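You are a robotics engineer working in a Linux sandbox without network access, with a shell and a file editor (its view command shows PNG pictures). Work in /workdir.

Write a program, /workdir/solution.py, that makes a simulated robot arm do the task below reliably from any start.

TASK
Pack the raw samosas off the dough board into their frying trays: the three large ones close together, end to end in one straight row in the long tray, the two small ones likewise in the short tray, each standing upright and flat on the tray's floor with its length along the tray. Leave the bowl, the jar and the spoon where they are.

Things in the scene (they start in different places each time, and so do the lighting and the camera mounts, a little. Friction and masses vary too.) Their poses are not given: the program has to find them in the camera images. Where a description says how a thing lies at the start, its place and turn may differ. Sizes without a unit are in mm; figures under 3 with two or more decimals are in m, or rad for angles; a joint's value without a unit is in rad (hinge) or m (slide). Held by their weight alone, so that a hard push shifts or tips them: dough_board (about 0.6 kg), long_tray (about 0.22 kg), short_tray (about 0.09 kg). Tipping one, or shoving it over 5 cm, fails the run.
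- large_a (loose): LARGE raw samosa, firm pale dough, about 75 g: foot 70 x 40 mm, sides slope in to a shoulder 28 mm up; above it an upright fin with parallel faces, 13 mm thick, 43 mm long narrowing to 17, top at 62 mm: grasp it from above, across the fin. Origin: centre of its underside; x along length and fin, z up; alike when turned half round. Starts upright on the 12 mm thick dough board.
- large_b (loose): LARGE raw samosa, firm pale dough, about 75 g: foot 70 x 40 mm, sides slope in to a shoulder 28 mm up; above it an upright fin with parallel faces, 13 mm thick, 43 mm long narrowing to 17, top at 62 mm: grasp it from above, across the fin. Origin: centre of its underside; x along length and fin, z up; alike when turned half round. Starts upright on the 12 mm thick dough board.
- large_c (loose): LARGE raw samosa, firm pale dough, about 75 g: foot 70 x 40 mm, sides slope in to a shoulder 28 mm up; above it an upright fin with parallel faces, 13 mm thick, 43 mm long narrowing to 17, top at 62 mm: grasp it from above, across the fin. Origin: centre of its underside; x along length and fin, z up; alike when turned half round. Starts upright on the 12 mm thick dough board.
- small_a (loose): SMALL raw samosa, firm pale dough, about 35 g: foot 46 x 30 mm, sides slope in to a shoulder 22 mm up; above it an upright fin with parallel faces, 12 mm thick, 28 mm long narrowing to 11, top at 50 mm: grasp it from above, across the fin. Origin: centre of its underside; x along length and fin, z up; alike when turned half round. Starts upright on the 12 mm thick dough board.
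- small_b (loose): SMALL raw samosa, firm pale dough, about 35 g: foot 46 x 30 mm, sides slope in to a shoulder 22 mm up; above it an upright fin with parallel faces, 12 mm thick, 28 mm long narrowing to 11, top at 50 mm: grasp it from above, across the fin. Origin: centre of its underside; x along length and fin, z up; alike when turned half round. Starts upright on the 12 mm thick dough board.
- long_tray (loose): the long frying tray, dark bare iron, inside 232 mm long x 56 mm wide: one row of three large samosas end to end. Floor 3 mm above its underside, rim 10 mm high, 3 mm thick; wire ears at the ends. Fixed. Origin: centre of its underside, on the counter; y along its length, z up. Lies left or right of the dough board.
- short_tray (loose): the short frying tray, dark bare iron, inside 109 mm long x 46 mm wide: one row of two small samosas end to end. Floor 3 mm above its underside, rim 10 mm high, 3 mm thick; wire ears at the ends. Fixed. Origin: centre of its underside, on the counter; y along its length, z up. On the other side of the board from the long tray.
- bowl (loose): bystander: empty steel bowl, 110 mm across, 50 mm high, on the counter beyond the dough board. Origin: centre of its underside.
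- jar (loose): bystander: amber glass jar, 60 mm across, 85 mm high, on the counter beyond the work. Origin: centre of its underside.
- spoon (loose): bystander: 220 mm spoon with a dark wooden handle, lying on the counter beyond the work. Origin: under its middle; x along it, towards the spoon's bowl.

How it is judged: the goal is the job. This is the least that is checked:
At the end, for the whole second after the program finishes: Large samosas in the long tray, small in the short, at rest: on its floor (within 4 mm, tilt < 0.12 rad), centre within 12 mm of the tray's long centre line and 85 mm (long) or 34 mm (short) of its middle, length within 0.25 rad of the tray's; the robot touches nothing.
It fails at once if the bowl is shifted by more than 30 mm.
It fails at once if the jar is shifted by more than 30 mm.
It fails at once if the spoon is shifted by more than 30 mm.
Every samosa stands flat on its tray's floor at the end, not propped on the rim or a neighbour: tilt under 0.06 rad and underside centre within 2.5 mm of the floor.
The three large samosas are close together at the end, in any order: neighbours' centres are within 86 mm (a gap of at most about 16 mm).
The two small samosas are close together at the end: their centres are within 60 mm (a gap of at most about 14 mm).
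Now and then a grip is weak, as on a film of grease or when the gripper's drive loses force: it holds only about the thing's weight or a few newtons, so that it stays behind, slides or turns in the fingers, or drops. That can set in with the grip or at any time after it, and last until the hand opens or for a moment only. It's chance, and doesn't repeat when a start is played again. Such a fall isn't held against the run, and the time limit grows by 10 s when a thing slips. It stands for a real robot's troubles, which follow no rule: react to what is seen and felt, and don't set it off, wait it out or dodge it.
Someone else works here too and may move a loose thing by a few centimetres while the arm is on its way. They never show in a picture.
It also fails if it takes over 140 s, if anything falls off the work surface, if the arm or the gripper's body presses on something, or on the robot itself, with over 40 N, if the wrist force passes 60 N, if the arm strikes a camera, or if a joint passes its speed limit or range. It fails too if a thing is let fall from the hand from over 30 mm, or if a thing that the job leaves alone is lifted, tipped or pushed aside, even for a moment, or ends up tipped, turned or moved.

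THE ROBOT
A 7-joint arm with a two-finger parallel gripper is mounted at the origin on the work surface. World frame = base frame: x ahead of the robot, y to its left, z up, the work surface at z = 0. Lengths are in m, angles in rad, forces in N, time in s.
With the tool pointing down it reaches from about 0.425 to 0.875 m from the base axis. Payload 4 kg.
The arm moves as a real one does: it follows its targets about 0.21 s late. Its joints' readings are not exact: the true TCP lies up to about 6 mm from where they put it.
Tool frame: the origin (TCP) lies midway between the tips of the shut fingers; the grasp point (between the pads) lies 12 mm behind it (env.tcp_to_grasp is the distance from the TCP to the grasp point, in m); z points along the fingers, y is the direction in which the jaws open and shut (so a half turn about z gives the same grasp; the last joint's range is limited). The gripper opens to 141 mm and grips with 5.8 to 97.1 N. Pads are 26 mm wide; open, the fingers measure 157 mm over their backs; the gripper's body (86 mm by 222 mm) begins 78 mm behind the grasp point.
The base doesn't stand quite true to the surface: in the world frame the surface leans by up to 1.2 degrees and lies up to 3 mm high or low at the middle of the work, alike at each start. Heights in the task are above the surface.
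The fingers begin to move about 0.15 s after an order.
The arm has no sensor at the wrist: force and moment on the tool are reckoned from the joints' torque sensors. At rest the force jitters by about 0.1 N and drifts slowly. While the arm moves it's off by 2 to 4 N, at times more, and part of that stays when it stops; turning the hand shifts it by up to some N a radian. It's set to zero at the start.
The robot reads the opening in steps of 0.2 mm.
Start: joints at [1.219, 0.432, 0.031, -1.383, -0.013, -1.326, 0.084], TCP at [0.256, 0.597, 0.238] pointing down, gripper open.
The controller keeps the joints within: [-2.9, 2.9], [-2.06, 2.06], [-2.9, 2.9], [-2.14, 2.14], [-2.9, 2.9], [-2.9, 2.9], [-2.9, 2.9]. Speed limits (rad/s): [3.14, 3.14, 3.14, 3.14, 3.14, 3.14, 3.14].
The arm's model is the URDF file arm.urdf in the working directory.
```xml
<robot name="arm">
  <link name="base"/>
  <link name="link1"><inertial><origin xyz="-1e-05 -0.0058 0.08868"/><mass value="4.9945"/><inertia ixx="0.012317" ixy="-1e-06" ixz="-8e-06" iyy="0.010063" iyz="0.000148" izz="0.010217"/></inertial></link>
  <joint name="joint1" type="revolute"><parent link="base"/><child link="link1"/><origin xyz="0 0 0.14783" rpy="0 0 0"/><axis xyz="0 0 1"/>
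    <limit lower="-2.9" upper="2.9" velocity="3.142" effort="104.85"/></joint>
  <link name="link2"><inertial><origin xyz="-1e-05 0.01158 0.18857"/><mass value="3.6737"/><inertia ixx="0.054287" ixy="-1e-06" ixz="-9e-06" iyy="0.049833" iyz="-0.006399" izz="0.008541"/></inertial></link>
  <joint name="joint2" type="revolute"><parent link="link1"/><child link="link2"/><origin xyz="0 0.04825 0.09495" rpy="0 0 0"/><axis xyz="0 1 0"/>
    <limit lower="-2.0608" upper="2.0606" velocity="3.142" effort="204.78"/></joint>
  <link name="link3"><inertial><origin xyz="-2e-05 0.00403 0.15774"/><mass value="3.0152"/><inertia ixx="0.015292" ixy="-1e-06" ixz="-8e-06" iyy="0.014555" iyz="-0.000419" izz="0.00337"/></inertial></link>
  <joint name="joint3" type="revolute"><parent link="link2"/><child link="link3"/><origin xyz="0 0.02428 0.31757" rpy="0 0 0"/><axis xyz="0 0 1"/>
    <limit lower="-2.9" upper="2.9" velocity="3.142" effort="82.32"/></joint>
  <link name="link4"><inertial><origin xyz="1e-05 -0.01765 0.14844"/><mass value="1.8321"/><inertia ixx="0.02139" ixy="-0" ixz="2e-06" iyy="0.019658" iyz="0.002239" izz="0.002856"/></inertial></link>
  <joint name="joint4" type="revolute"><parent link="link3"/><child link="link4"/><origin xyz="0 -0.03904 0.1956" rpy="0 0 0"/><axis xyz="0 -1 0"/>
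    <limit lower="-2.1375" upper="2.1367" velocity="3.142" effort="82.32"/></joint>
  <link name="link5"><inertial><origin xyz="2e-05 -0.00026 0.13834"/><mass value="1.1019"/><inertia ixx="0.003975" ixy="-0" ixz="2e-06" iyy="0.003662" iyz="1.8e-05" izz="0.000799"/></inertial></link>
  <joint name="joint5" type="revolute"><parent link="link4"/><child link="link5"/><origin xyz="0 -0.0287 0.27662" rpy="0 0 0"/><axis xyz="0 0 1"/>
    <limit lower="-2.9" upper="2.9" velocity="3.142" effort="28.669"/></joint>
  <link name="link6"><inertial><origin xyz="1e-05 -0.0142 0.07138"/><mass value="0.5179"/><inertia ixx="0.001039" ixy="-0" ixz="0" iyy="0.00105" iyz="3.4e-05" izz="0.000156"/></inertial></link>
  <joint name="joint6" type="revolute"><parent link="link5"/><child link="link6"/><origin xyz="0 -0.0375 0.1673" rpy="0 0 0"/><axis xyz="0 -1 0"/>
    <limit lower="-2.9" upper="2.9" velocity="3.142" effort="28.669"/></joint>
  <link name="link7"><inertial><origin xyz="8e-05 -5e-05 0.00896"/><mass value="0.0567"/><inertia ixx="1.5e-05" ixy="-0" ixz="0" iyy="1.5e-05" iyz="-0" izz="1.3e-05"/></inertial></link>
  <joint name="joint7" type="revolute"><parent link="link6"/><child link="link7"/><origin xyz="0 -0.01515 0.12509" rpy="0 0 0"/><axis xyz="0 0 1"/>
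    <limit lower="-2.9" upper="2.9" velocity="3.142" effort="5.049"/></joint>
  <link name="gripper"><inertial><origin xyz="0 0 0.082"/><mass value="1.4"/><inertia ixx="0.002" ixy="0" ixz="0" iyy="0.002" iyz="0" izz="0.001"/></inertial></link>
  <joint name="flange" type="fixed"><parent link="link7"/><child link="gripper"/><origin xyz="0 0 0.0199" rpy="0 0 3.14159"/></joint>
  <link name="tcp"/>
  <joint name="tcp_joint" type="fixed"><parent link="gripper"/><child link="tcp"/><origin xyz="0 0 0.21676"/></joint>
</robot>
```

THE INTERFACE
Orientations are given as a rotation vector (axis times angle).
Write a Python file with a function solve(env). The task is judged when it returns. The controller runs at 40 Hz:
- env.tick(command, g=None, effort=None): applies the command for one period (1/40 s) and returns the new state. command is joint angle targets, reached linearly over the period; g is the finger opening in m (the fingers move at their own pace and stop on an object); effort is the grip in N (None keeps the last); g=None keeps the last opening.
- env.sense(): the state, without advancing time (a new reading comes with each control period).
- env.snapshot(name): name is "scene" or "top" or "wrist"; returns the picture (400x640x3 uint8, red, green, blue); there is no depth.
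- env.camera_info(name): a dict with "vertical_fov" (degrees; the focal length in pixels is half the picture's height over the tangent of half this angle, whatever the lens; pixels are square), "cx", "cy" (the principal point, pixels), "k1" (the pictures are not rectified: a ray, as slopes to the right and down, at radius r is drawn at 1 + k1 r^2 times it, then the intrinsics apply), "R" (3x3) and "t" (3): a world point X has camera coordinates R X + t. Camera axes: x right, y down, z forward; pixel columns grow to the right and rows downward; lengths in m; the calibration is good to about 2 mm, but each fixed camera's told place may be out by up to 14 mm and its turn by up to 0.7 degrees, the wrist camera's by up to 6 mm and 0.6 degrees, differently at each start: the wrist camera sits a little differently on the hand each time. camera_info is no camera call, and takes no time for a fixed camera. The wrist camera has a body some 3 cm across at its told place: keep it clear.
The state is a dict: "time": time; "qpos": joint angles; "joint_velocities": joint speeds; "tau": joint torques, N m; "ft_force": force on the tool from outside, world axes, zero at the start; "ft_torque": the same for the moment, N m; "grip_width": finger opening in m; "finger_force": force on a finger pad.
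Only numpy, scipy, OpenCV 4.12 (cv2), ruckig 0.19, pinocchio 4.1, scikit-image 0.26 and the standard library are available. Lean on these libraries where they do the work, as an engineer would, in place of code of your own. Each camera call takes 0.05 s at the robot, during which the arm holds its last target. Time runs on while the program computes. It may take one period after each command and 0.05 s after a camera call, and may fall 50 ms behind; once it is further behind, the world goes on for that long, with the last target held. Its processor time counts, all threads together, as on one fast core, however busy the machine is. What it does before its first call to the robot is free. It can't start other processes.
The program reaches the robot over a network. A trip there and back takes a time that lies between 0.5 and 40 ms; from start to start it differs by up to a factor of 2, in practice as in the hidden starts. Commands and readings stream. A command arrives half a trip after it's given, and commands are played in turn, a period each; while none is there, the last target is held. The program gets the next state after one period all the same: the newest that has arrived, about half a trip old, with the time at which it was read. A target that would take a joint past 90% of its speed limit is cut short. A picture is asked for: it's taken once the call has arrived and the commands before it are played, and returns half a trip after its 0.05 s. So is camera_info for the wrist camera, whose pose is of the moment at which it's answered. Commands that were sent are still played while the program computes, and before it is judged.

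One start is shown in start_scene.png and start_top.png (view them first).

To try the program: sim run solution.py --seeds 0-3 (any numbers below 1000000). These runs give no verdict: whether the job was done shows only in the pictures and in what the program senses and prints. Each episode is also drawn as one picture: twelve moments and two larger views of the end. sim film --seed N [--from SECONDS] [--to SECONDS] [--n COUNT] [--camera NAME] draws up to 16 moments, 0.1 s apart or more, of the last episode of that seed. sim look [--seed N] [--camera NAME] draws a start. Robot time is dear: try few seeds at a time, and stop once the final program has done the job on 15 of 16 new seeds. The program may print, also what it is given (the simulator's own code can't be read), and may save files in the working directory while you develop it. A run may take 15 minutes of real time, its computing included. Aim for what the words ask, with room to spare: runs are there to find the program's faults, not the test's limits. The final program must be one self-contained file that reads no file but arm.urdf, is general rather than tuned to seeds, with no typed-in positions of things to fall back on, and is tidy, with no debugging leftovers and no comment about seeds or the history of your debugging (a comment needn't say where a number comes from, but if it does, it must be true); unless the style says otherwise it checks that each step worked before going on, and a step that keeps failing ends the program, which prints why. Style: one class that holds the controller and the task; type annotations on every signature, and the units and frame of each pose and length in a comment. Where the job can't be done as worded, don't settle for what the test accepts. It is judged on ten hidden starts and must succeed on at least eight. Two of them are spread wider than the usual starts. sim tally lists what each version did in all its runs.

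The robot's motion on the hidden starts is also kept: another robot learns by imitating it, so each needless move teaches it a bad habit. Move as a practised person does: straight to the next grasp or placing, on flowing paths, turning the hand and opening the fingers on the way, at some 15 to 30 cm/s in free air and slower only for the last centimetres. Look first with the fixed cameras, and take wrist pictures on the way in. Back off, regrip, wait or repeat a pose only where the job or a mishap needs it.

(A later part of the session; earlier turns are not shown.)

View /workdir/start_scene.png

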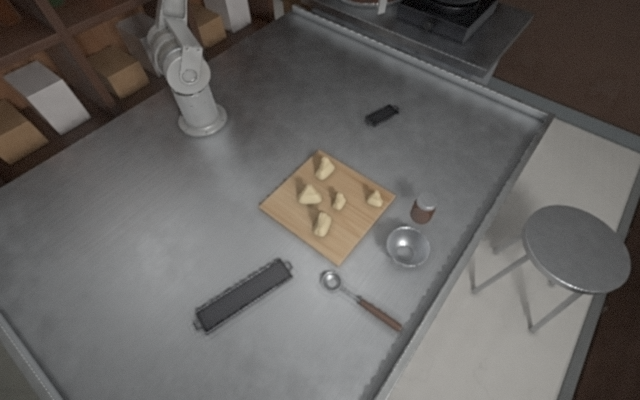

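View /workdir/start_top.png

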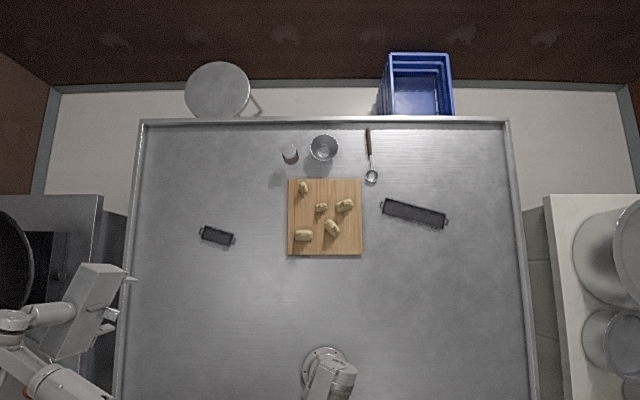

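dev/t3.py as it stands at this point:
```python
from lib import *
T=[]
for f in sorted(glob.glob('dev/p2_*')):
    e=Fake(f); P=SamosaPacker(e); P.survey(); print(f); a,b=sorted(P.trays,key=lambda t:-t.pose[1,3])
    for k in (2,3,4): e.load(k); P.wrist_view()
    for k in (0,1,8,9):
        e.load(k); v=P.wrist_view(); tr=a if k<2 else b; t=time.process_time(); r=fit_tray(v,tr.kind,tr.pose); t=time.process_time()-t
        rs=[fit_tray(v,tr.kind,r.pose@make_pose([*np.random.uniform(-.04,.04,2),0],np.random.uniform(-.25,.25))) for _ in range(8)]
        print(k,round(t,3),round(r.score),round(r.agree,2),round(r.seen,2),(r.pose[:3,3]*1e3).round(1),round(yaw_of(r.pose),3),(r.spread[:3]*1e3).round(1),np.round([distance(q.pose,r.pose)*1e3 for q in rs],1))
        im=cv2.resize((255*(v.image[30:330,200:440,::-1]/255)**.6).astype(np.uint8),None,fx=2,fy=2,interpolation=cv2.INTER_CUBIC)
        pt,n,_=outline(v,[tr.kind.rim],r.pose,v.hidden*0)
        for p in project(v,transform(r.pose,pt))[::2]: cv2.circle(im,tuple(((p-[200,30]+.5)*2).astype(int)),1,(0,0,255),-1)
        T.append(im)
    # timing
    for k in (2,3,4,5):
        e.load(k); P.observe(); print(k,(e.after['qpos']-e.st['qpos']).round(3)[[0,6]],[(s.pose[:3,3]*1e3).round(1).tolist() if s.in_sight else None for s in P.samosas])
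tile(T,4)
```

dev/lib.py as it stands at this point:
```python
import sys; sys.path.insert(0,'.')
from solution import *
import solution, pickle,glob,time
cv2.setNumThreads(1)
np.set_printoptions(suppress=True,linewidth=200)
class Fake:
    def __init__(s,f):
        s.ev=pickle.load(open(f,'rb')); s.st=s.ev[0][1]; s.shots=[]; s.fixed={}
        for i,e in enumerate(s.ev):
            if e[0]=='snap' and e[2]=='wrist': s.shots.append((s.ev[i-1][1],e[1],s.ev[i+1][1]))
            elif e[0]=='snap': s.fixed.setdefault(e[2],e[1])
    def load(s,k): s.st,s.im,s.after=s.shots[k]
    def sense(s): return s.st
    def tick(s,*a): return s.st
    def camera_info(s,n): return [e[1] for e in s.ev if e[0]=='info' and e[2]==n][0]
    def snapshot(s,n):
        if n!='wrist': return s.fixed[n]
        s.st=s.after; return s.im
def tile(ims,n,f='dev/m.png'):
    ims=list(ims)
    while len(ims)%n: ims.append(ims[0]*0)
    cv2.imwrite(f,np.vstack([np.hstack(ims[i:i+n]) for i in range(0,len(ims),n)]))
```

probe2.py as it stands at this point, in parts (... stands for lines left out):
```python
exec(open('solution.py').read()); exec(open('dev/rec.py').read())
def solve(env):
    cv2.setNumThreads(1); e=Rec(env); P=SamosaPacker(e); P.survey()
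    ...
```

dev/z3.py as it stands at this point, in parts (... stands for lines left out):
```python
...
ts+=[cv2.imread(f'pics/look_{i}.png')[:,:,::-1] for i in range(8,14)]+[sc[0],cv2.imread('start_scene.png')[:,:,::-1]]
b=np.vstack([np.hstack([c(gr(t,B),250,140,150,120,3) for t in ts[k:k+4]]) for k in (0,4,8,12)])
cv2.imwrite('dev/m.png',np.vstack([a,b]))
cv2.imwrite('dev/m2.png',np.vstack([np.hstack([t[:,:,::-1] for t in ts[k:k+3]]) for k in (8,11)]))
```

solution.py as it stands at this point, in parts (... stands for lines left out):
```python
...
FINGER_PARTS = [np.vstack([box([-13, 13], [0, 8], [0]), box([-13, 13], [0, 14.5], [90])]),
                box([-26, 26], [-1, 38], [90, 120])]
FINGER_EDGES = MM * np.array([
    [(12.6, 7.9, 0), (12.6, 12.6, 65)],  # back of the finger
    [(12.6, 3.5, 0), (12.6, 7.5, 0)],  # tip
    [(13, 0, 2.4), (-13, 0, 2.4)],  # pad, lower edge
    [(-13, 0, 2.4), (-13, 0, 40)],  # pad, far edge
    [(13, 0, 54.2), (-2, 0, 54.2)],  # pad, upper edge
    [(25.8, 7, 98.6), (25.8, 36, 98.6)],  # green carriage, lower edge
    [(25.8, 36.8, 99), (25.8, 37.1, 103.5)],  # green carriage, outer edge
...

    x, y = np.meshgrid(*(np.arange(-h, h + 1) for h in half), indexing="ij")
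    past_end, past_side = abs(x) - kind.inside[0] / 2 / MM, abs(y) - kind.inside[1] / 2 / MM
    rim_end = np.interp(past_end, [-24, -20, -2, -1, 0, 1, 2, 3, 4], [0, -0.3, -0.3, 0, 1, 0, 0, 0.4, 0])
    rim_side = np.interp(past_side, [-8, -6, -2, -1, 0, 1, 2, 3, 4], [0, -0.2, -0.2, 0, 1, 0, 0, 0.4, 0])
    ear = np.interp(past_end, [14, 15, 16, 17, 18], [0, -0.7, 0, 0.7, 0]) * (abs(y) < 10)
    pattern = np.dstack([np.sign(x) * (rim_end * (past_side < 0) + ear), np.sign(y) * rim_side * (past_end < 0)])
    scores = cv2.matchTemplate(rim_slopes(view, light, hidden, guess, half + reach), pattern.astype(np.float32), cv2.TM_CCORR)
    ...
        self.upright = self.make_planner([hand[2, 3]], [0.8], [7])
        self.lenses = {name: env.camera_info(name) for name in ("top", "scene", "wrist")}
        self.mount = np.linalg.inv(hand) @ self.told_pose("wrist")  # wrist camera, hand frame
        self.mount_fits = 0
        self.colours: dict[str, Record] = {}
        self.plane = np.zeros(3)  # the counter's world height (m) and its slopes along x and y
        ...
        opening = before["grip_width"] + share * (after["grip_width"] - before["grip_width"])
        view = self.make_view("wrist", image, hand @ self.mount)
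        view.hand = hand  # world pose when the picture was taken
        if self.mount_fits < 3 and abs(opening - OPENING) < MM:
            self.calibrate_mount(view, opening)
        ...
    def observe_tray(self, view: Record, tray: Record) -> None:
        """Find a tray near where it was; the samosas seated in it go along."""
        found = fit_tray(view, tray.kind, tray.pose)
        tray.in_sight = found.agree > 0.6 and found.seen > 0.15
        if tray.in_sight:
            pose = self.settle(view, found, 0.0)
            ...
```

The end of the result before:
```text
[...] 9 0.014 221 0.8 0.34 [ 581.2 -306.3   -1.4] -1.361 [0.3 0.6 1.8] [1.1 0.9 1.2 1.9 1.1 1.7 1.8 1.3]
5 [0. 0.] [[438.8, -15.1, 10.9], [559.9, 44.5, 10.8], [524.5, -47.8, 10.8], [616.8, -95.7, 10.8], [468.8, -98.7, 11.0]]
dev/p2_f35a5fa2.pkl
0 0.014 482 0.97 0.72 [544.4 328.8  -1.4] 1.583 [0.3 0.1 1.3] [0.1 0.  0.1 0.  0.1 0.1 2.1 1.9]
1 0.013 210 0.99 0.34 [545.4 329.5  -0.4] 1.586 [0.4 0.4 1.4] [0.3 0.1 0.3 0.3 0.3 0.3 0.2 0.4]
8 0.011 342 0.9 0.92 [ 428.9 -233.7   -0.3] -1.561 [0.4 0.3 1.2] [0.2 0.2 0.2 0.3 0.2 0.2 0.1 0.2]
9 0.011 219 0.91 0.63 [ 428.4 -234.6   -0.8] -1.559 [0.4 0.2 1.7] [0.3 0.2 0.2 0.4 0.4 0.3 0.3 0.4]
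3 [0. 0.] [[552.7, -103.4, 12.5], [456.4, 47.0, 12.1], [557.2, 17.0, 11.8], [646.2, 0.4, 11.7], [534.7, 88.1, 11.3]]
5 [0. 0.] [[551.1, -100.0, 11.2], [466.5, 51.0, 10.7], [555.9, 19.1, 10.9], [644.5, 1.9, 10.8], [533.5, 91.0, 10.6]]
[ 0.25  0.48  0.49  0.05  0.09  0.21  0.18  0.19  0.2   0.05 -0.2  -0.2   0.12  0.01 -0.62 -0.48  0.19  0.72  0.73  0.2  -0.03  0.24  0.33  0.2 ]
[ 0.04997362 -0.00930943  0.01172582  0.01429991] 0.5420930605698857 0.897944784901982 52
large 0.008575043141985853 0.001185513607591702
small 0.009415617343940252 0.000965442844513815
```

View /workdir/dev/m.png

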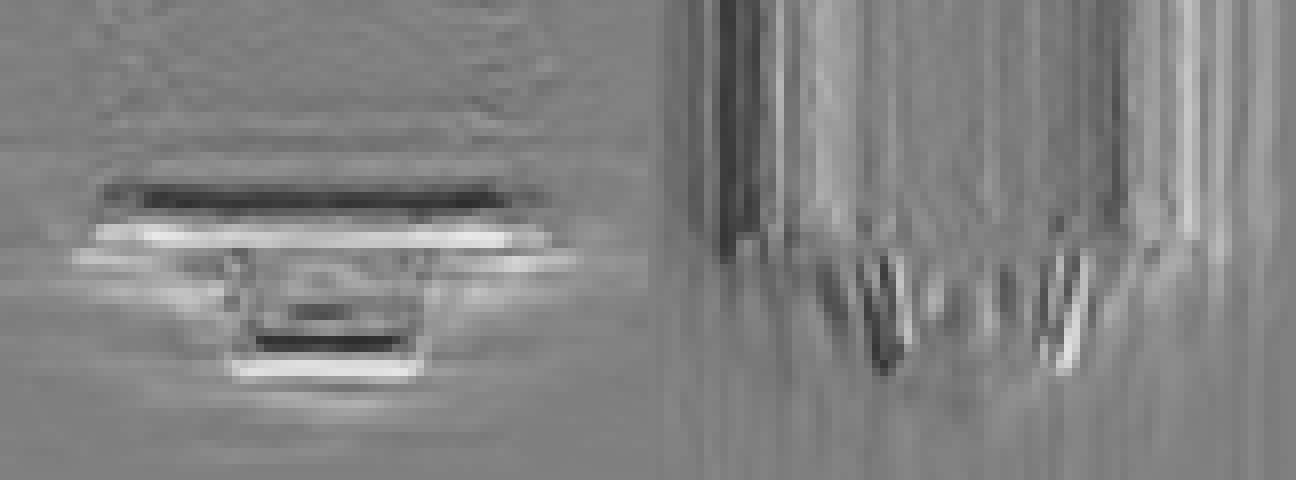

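```bash
cd /workdir; python3 - <<'E'
s=open('solution.py').read()
s=s.replace("[14, 15, 16, 17, 18], [0, -0.7, 0, 0.7, 0]","[12, 13, 14, 15, 16, 17, 18], [0, -0.8, -0.8, 0, 0.8, 0.8, 0]")
s=s.replace("[-24, -20, -2, -1, 0, 1, 2, 3, 4], [0, -0.3, -0.3, 0, 1, 0, 0, 0.4, 0]","[-24, -20, -2, -1, 0, 1, 2, 3, 4], [0, -0.25, -0.25, 0, 0.9, 0.5, 0, 0.3, 0]")
s=s.replace("25.8,","24.9,").replace("(12.6, 12.6, 65)","(12.0, 12.6, 65)").replace("[(13, 0, 54.2), (-2, 0, 54.2)]","[(12.5, 0, 54.3), (-2, 0, 54.2)]").replace("98.6","98.8")
s=s.replace("tray.in_sight = found.agree > 0.6 and found.seen > 0.15","tray.in_sight = found.agree > 0.55 and found.score > 70")
open('solution.py','w').write(s)
E
python3 dev/t3.py | grep -v None| grep -v '\[\['; python3 dev/t4.py | tail -3
cat > run.py <<'E'
exec(open('solution.py').read()); exec(open('dev/rec.py').read()); exec(open('dev/trace.py').read())
E
cat > dev/trace.py <<'E'
import traceback
np.set_printoptions(suppress=True,linewidth=200)
VERB=os.path.exists('dev/VERB')
_solve=solve; _C=SamosaPacker
class SamosaPacker(_C):
    def observe(s,tray=None):
        import copy
        t=s.state['time']; c=time.process_time()
        s.env.ev.append(('pre',pickle.loads(pickle.dumps({k:getattr(s,k) for k in('mount','mount_fits','colours','plane','plane_cov','board','trays','samosas','held')})),tray and tray.kind.name))
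        super().observe(tray)
        if VERB: print(f" {t:.2f}+{s.state['time']-t:.2f} cpu{time.process_time()-c:.3f} z{s.height*1e3:.0f} eta{s.level.eta:.2f}",'T' if tray else '-',(tray.in_sight,(tray.pose[:3,3]*1e3).round(1),round(yaw_of(tray.pose),3)) if tray else '', ('H',(s.held.pose[:3,3]*1e3).round(1),pin.rpy.matrixToRpy(s.held.pose[:3,:3].copy()).round(2)) if s.held else '',' '.join(f"{x.kind.name[0]}{'*' if x.seated else ''}{(x.pose[:2,3]*1e3).round(1)}" for x in s.samosas if x.in_sight),len(s.samosas))
    def yield_to_contact(s):
        z=s.hand_at(s.state['qpos'])
        if s.held: print(f"  touch t{s.state['time']:.1f} push {s.push():.1f} foot-floor {((z@s.held.pose)[2,3]-s.counter(z[:3,3])-TRAY_FLOOR)*1e3:.1f} held {(s.held.pose[:3,3]*1e3).round(1)} plane {s.plane.round(4)} ff {s.state['finger_force']:.0f}")
        super().yield_to_contact()
    def run(s):
        try: super().run()
        finally:
            for t in s.trays: print('  ',t.kind.name,[((np.linalg.inv(t.pose)@x.pose)[:2,3]*1e3).round(1).tolist()+[round(wrap(yaw_of(x.pose)-yaw_of(t.pose),np.pi),3)] for x in s.row(t)])
            print('   mount',s.mount_fits,(s.mount[:3,3]*1e3).round(1))
def solve(env):
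    e=Rec(env)
    try: _solve(e)
    except Exception: print(traceback.format_exc())
    e.save('r')
E
touch dev/VERB; sim run run.py --seeds 0
```

```text
dev/p2_15acb3e1.pkl
0 0.014 480 0.99 0.69 [458.1 398.2  -0.5] 1.573 [0.3 0.2 1.3] [0.  0.  0.1 0.1 0.1 0.  0.  0.1]
1 0.014 163 0.98 0.27 [458.8 398.   -0.3] 1.573 [0.4 0.6 1.4] [0.3 0.1 1.2 0.1 1.  0.8 0.2 0.5]
8 0.012 340 0.99 0.89 [ 631.8 -280.6   -0.8] -1.558 [0.4 0.2 1.2] [0.2 0.2 0.3 0.2 0.2 0.2 0.1 0.1]
9 0.01 187 0.97 0.62 [ 631.7 -281.1   -0.9] -1.557 [0.4 0.2 1.7] [0.3 0.1 0.1 0.2 0.1 0.1 0.2 0.1]
dev/p2_2e97e816.pkl
0 0.014 552 0.99 0.75 [420.5 283.   -1. ] 1.597 [0.3 0.1 1.2] [0.1 0.  0.1 0.  0.  0.1 0.1 0. ]
1 0.013 251 0.97 0.32 [421.6 282.8  -0.3] 1.6 [0.4 0.6 1.4] [0.7 0.3 1.  0.1 0.5 0.5 0.3 0.4]
8 0.013 438 0.88 0.92 [ 508.3 -251.2   -0.3] -1.613 [0.4 0.2 1.2] [0.  0.1 0.1 0.2 0.1 0.2 0.  0.1]
9 0.012 241 0.99 0.48 [ 508.4 -251.9   -0.5] -1.615 [0.4 0.3 1.6] [0.1 0.1 0.1 0.2 0.1 0.1 0.2 0.2]
dev/p2_8ebf55e7.pkl
0 0.013 502 0.86 0.98 [589.2 278.2   0.2] 1.284 [0.4 0.2 1.2] [0.1 0.2 0.2 0.1 0.2 0.2 0.2 0.1]
1 0.01 171 0.87 0.42 [591.3 285.4  -0.7] 1.285 [0.5 0.4 1.6] [7.1 7.  7.  7.  0.1 0.2 0.3 7.1]
8 0.015 406 0.85 0.7 [ 579.6 -306.6   -2.8] -1.345 [0.3 0.3 1.5] [0.5 0.4 0.5 0.6 0.6 0.6 0.5 0.5]
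9 0.014 240 0.89 0.33 [ 581.2 -306.7   -1.7] -1.361 [0.3 0.7 1.7] [1.4 1.7 0.8 1.2 1.8 0.9 1.4 0.9]
dev/p2_f35a5fa2.pkl
0 0.016 527 0.96 0.71 [544.5 329.8  -1.2] 1.583 [0.3 0.1 1.3] [0.  0.1 0.1 0.1 0.  0.1 0.  0. ]
1 0.013 233 0.99 0.33 [545.4 329.7  -0.5] 1.586 [0.4 0.5 1.4] [0.4 0.3 0.2 0.2 0.1 0.3 0.2 0.3]
8 0.011 411 0.88 0.92 [ 429.  -234.5   -0.5] -1.563 [0.4 0.3 1.2] [0.3 0.3 0.2 0.2 0.3 0.2 0.4 0.1]
9 0.011 188 0.94 0.61 [ 428.5 -234.9   -1.1] -1.56 [0.4 0.2 1.7] [0.3 0.2 0.2 0.4 0.3 0.2 0.3 0.2]
[ 0.04984942 -0.00125989  0.01256798  0.01481506] 0.5371923735076181 0.8440773822095231 53
large 0.008902299837390546 0.0009600614341927538
small 0.009796738453406202 0.0008941094221521444
seed 0: ran (40.23 s)
  peaks (forces smoothed over 0.04 s; joint_speed as a share of its limit): {'wrist_N': 10.13, 'joint_speed': 0.43}
  printed:
     1.98+0.14 cpu0.056 z150 eta0.65 -   l[577.6  12.3] s[466.9  84.6] s[632.1  98.5] 5
     2.62+0.14 cpu0.055 z98 eta0.06 -   l[643.4 -60.2] l[540.  -92.3] l[575.3  14.8] s[464.6  87.2] s[629.4 100.9] 5
     3.11+0.18 cpu0.092 z60 eta0.00 -   s[641.4 -50. ] s[551.2 -89.4] l[575.8  14.1] s[464.8  86.7] s[629.9 100.1] 5
     5.44+0.19 cpu0.037 z135 eta0.61 T (True, array([426.2, 356. ,   0.4]), 1.661) ('H', array([  0. ,  -0. , -28.4]), array([ 0., -0.,  0.])) s[632.1  97.7] 4
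     6.18+0.19 cpu0.056 z96 eta0.02 T (True, array([428.5, 356.2,   0.2]), 1.663) ('H', array([  0.5,   0.2, -27.8]), array([-0.  , -0.01,  0.  ]))  4
     6.80+0.19 cpu0.044 z48 eta0.00 T (True, array([428.9, 356.7,   0.1]), 1.67) ('H', array([  0.8,   0.1, -27.1]), array([-0.  , -0.01,  0.  ]))  4
      touch t7.6 push 2.9 foot-floor 3.3 held [  0.8   0.1 -27.1] plane [ 0.     -0.003  -0.0009] ff 20
     8.29+0.17 cpu0.035 z116 eta0.00 T (True, array([428.7, 356.8,  -0. ]), 1.663)  s[426.6 381.5] 5
     9.53+0.19 cpu0.065 z135 eta0.60 -   s[631.7  97.1] s*[422.7 383.8] 5
     10.15+0.19 cpu0.061 z96 eta0.00 -   l[642.6 -61.4] l[538.2 -92.9] l[574.4  14.4] s[628.9 100. ] 5
     10.77+0.14 cpu0.033 z63 eta0.00 -   l[642.5 -61.5] l[537.2 -93.3] l[574.   14.1] s[628.9 100.1] 5
     13.03+0.19 cpu0.052 z134 eta0.61 T (True, array([424.5, 356.2,   1. ]), 1.665) ('H', array([ -0.3,  -0.1, -29.4]), array([ 0.  ,  0.01, -0.  ])) l[643.8 -64.5] l[575.4  12.1] s*[421.5 384.8] 4
     13.65+0.19 cpu0.056 z95 eta0.01 T (True, array([428. , 355.7,   1. ]), 1.662) ('H', array([ -0. ,   0.2, -28.8]), array([0.  , 0.01, 0.  ])) s*[425.6 381.5] 4
     14.29+0.19 cpu0.048 z50 eta0.00 T (True, array([427.9, 357.5,   1.1]), 1.662) ('H', array([  0.3,   0.2, -27.9]), array([0., 0., 0.])) s*[425.7 382.4] 4
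      touch t15.3 push 2.5 foot-floor 0.0 held [  0.3   0.2 -27.9] plane [-0.0008 -0.0056  0.004 ] ff 20
     16.03+0.17 cpu0.040 z119 eta0.00 T (True, array([428. , 356.6,   1.3]), 1.661)  s*[425.7 382.5] s[430.9 330.7] 5
     17.68+0.14 cpu0.031 z136 eta0.65 -   l[643.2 -61.2] l[538.3 -93.4] l[574.8  14. ] s*[426.6 333.7] 5
     18.29+0.14 cpu0.029 z104 eta0.05 -   l[641.  -58.7] l[536.7 -89.1] l[572.9  16.9] 5
     18.91+0.14 cpu0.029 z67 eta0.00 -   l[641.3 -58.8] l[536.8 -89.1] l[573.2  17.3] 5
     21.12+0.19 cpu0.066 z134 eta0.61 T (True, array([ 575.2, -298.3,   -1.7]), -1.639) ('H', array([  0.3,   0.2, -35. ]), array([0.  , 0.03, 0.  ])) l[640.6 -56.7] l[572.1  20.4] 4
     21.74+0.19 cpu0.051 z95 eta0.00 T (True, array([ 574.4, -297.3,   -2. ]), -1.637) ('H', array([  0.6,   0.2, -33.2]), array([-0.  ,  0.02, -0.  ]))  4
     22.28+0.19 cpu0.048 z53 eta0.00 T (True, array([ 574.4, -298. ,   -2.1]), -1.635) ('H', array([  0.9,   0.2, -32.4]), array([-0.  ,  0.02, -0.  ]))  4
      touch t23.2 push 3.7 foot-floor 1.8 held [  0.9   0.2 -32.4] plane [-0.0008 -0.0093  0.0036] ff 20
     23.90+0.17 cpu0.040 z113 eta0.00 T (True, array([ 574.6, -297.9,   -2.2]), -1.637)  l[ 570.9 -371.3] 5
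     25.09+0.13 cpu0.029 z133 eta0.66 -   l*[ 571.5 -375. ] 5
     25.70+0.17 cpu0.043 z98 eta0.04 -   l[642.5 -58.4] 5
     26.27+0.14 cpu0.025 z67 eta0.00 -   l[642.4 -58.7] l[574.5  16.7] 5
     28.33+0.19 cpu0.055 z133 eta0.60 T (True, array([ 576.8, -298.1,   -2. ]), -1.639) ('H', array([  0.2,   0.1, -34.7]), array([-0., -0.,  0.]))  4
     28.95+0.19 cpu0.071 z94 eta0.00 T (True, array([ 575.8, -297.2,   -2.1]), -1.644) ('H', array([  0.7,  -0. , -33.9]), array([-0.  , -0.01,  0.  ])) l*[ 571.6 -371.8] 4
     29.57+0.19 cpu0.066 z52 eta0.00 T (True, array([ 575.5, -298.1,   -2.2]), -1.642) ('H', array([  0.9,   0. , -33.3]), array([-0.  , -0.01, -0.  ])) l*[ 571.4 -372.2] 4
      touch t30.5 push 2.8 foot-floor 1.0 held [  0.9   0.  -33.3] plane [-0.0008 -0.0092  0.0036] ff 20
     31.21+0.17 cpu0.050 z113 eta0.00 T (True, array([ 575.2, -298.3,   -2.3]), -1.64)  l*[ 571.4 -372.3] l[ 576.3 -297.2] 5
     32.38+0.14 cpu0.022 z133 eta0.66 -   l*[ 577.7 -298.7] 5
     32.99+0.14 cpu0.025 z101 eta0.06 -   l[575.6  16.6] 5
     33.61+0.14 cpu0.033 z67 eta0.00 -   l[575.7  16.5] 5
     35.65+0.19 cpu0.048 z134 eta0.60 T (True, array([ 577.3, -298.4,   -2.1]), -1.643) ('H', array([  0.5,   0.1, -33.8]), array([-0.  , -0.02,  0.  ]))  4
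     36.27+0.22 cpu0.070 z92 eta0.00 T (True, array([ 576.4, -293.2,   -2.2]), -1.641) ('H', array([  0.9,   0.1, -33.9]), array([-0.  , -0.02,  0.  ])) l*[ 577.2 -297.9] 4
     36.81+0.22 cpu0.074 z50 eta0.00 T (True, array([ 576.3, -293.4,   -2.3]), -1.641) ('H', array([  1.1,   0. , -33.3]), array([ 0.  , -0.02, -0.  ])) l*[ 576.9 -298.1] 4
      touch t37.8 push 3.4 foot-floor 1.1 held [  1.1   0.  -33.3] plane [-0.0009 -0.0087  0.0041] ff 20
     38.45+0.19 cpu0.069 z117 eta0.00 T (True, array([ 575.9, -297.1,   -2.3]), -1.638)  l*[ 576.8 -298.3] l[ 582.4 -221.5] 5
       large [[74.1, 1.4, 0.012], [1.1, 1.0, -0.013], [-75.9, 1.5, -0.005]]
       small [[26.0, -0.1, 0.02], [-22.7, 3.5, 0.013]]
       mount 3 [ 88.1   7.  196.3]
    All five samosas are packed.
    log dev/r_96375f89.pkl
seed 0 drawn, picture: /workdir/pics/film_8_0.png
1 run
```

View /workdir/pics/film_8_0.png

```bash
cd /workdir; cat > dev/replay.py <<'E'
from lib import *
def restore(P,d):
    d=pickle.loads(pickle.dumps(d))
    for x in d['trays']+d['samosas']+([d['held']] if d['held'] else []): x.kind=LARGE if x.kind.name=='large' else SMALL
    for k,v in d.items(): setattr(P,k,v)
def frames(f):
    e=Fake(f); P=SamosaPacker(e); pre=[x for x in e.ev if x[0]=='pre']; wv=P.wrist_view
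    def hook(*a,**k): P.v=wv(*a,**k); return P.v
    P.wrist_view=hook
    for k,x in enumerate(pre):
        restore(P,x[1]); e.load(k); tr=[t for t in P.trays if t.kind.name==x[2]]; yield k,e,P,(tr[0] if tr else None)
def draw(P,e,k):
    v=P.v; im=(255*(v.image[:,:,::-1]/255)**.8).astype(np.uint8).copy()
    def o(parts,pose,c):
        pt,n,_=outline(v,parts,pose,v.hidden*0)
        for p in project(v,transform(pose,pt)): cv2.circle(im,tuple(p.round().astype(int)),0,c,-1)
    for s in P.samosas: o(s.kind.parts,s.pose,(255,0,0) if getattr(s,'in_sight',0) else (255,0,255))
    for t in P.trays: o([t.kind.rim],t.pose,(0,0,255))
    if P.held: o(P.held.kind.parts,v.hand@P.held.pose,(0,255,0))
    im=im[:350,120:520].copy(); cv2.putText(im,f"{k} {e.st['time']:.1f}",(5,15),0,.5,(0,255,255)); return im
if __name__=='__main__':
    a,b=(int(x) for x in sys.argv[2:4]) if len(sys.argv)>2 else (0,99); T=[]
    for k,e,P,tr in frames(sys.argv[1]):
        if a<=k<b: P.observe(tr); T.append(draw(P,e,k))
    tile(T,5)
E
python3 dev/replay.py dev/r_96375f89.pkl 0 30
cat > dev/plot.py <<'E'
from lib import *
e=Fake(sys.argv[1]); P=SamosaPacker(e); t0,t1=(float(x) for x in sys.argv[2:4])
R=[]
for x in e.ev:
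    if x[0]=='tick' and t0<=x[1]['time']<=t1: s=x[1]; h=P.hand_at(s['qpos']); R.append([s['time'],*h[:3,3],*P.hand_at(x[2])[:3,3],s['ft_force'][2],s['grip_width'],s['finger_force'],s['qpos'][6]])
R=np.array(R); t=R[:,0]; v=np.linalg.norm(np.gradient(R[:,1:4],t,axis=0),axis=1)
im=np.full((1000,1900,3),255,np.uint8)
def pl(y,lo,hi,row,c,name):
    cv2.polylines(im,[np.c_[(t-t0)/(t1-t0)*1900,200*row+195-(y-lo)/(hi-lo)*190].astype(np.int32)],False,c); cv2.putText(im,f'{name} {lo}..{hi}',(5,200*row+15),0,.5,(0,0,0)); cv2.line(im,(0,200*row+195),(1900,200*row+195),(200,200,200))
for k in range(int(t0),int(t1)+1): x=int((k-t0)/(t1-t0)*1900); cv2.line(im,(x,0),(x,1000),(230,230,230)); cv2.putText(im,str(k),(x,995),0,.4,(0,0,0))
pl(v,0,.35,0,(0,0,255),'speed'); pl(R[:,3],0,.16,1,(255,0,0),'z'); pl(R[:,6],0,.16,1,(0,150,0),'z'); pl(R[:,7],-6,14,2,(0,0,0),'fz'); pl(R[:,8],0,.05,3,(0,0,0),'w'); pl(R[:,9]/1e3,0,.05,3,(0,0,255),'w')
pl(R[:,1]-R[:,4],-.005,.005,4,(255,0,0),'xy err');pl(R[:,2]-R[:,5],-.005,.005,4,(0,0,255),'xy err'); pl(0*t,-.005,.005,4,(150,150,150),'xy err')
cv2.imwrite('dev/m2.png',im)
E
python3 dev/plot.py dev/r_96375f89.pkl 0 24
```

View /workdir/dev/m.png

View /workdir/dev/m2.png

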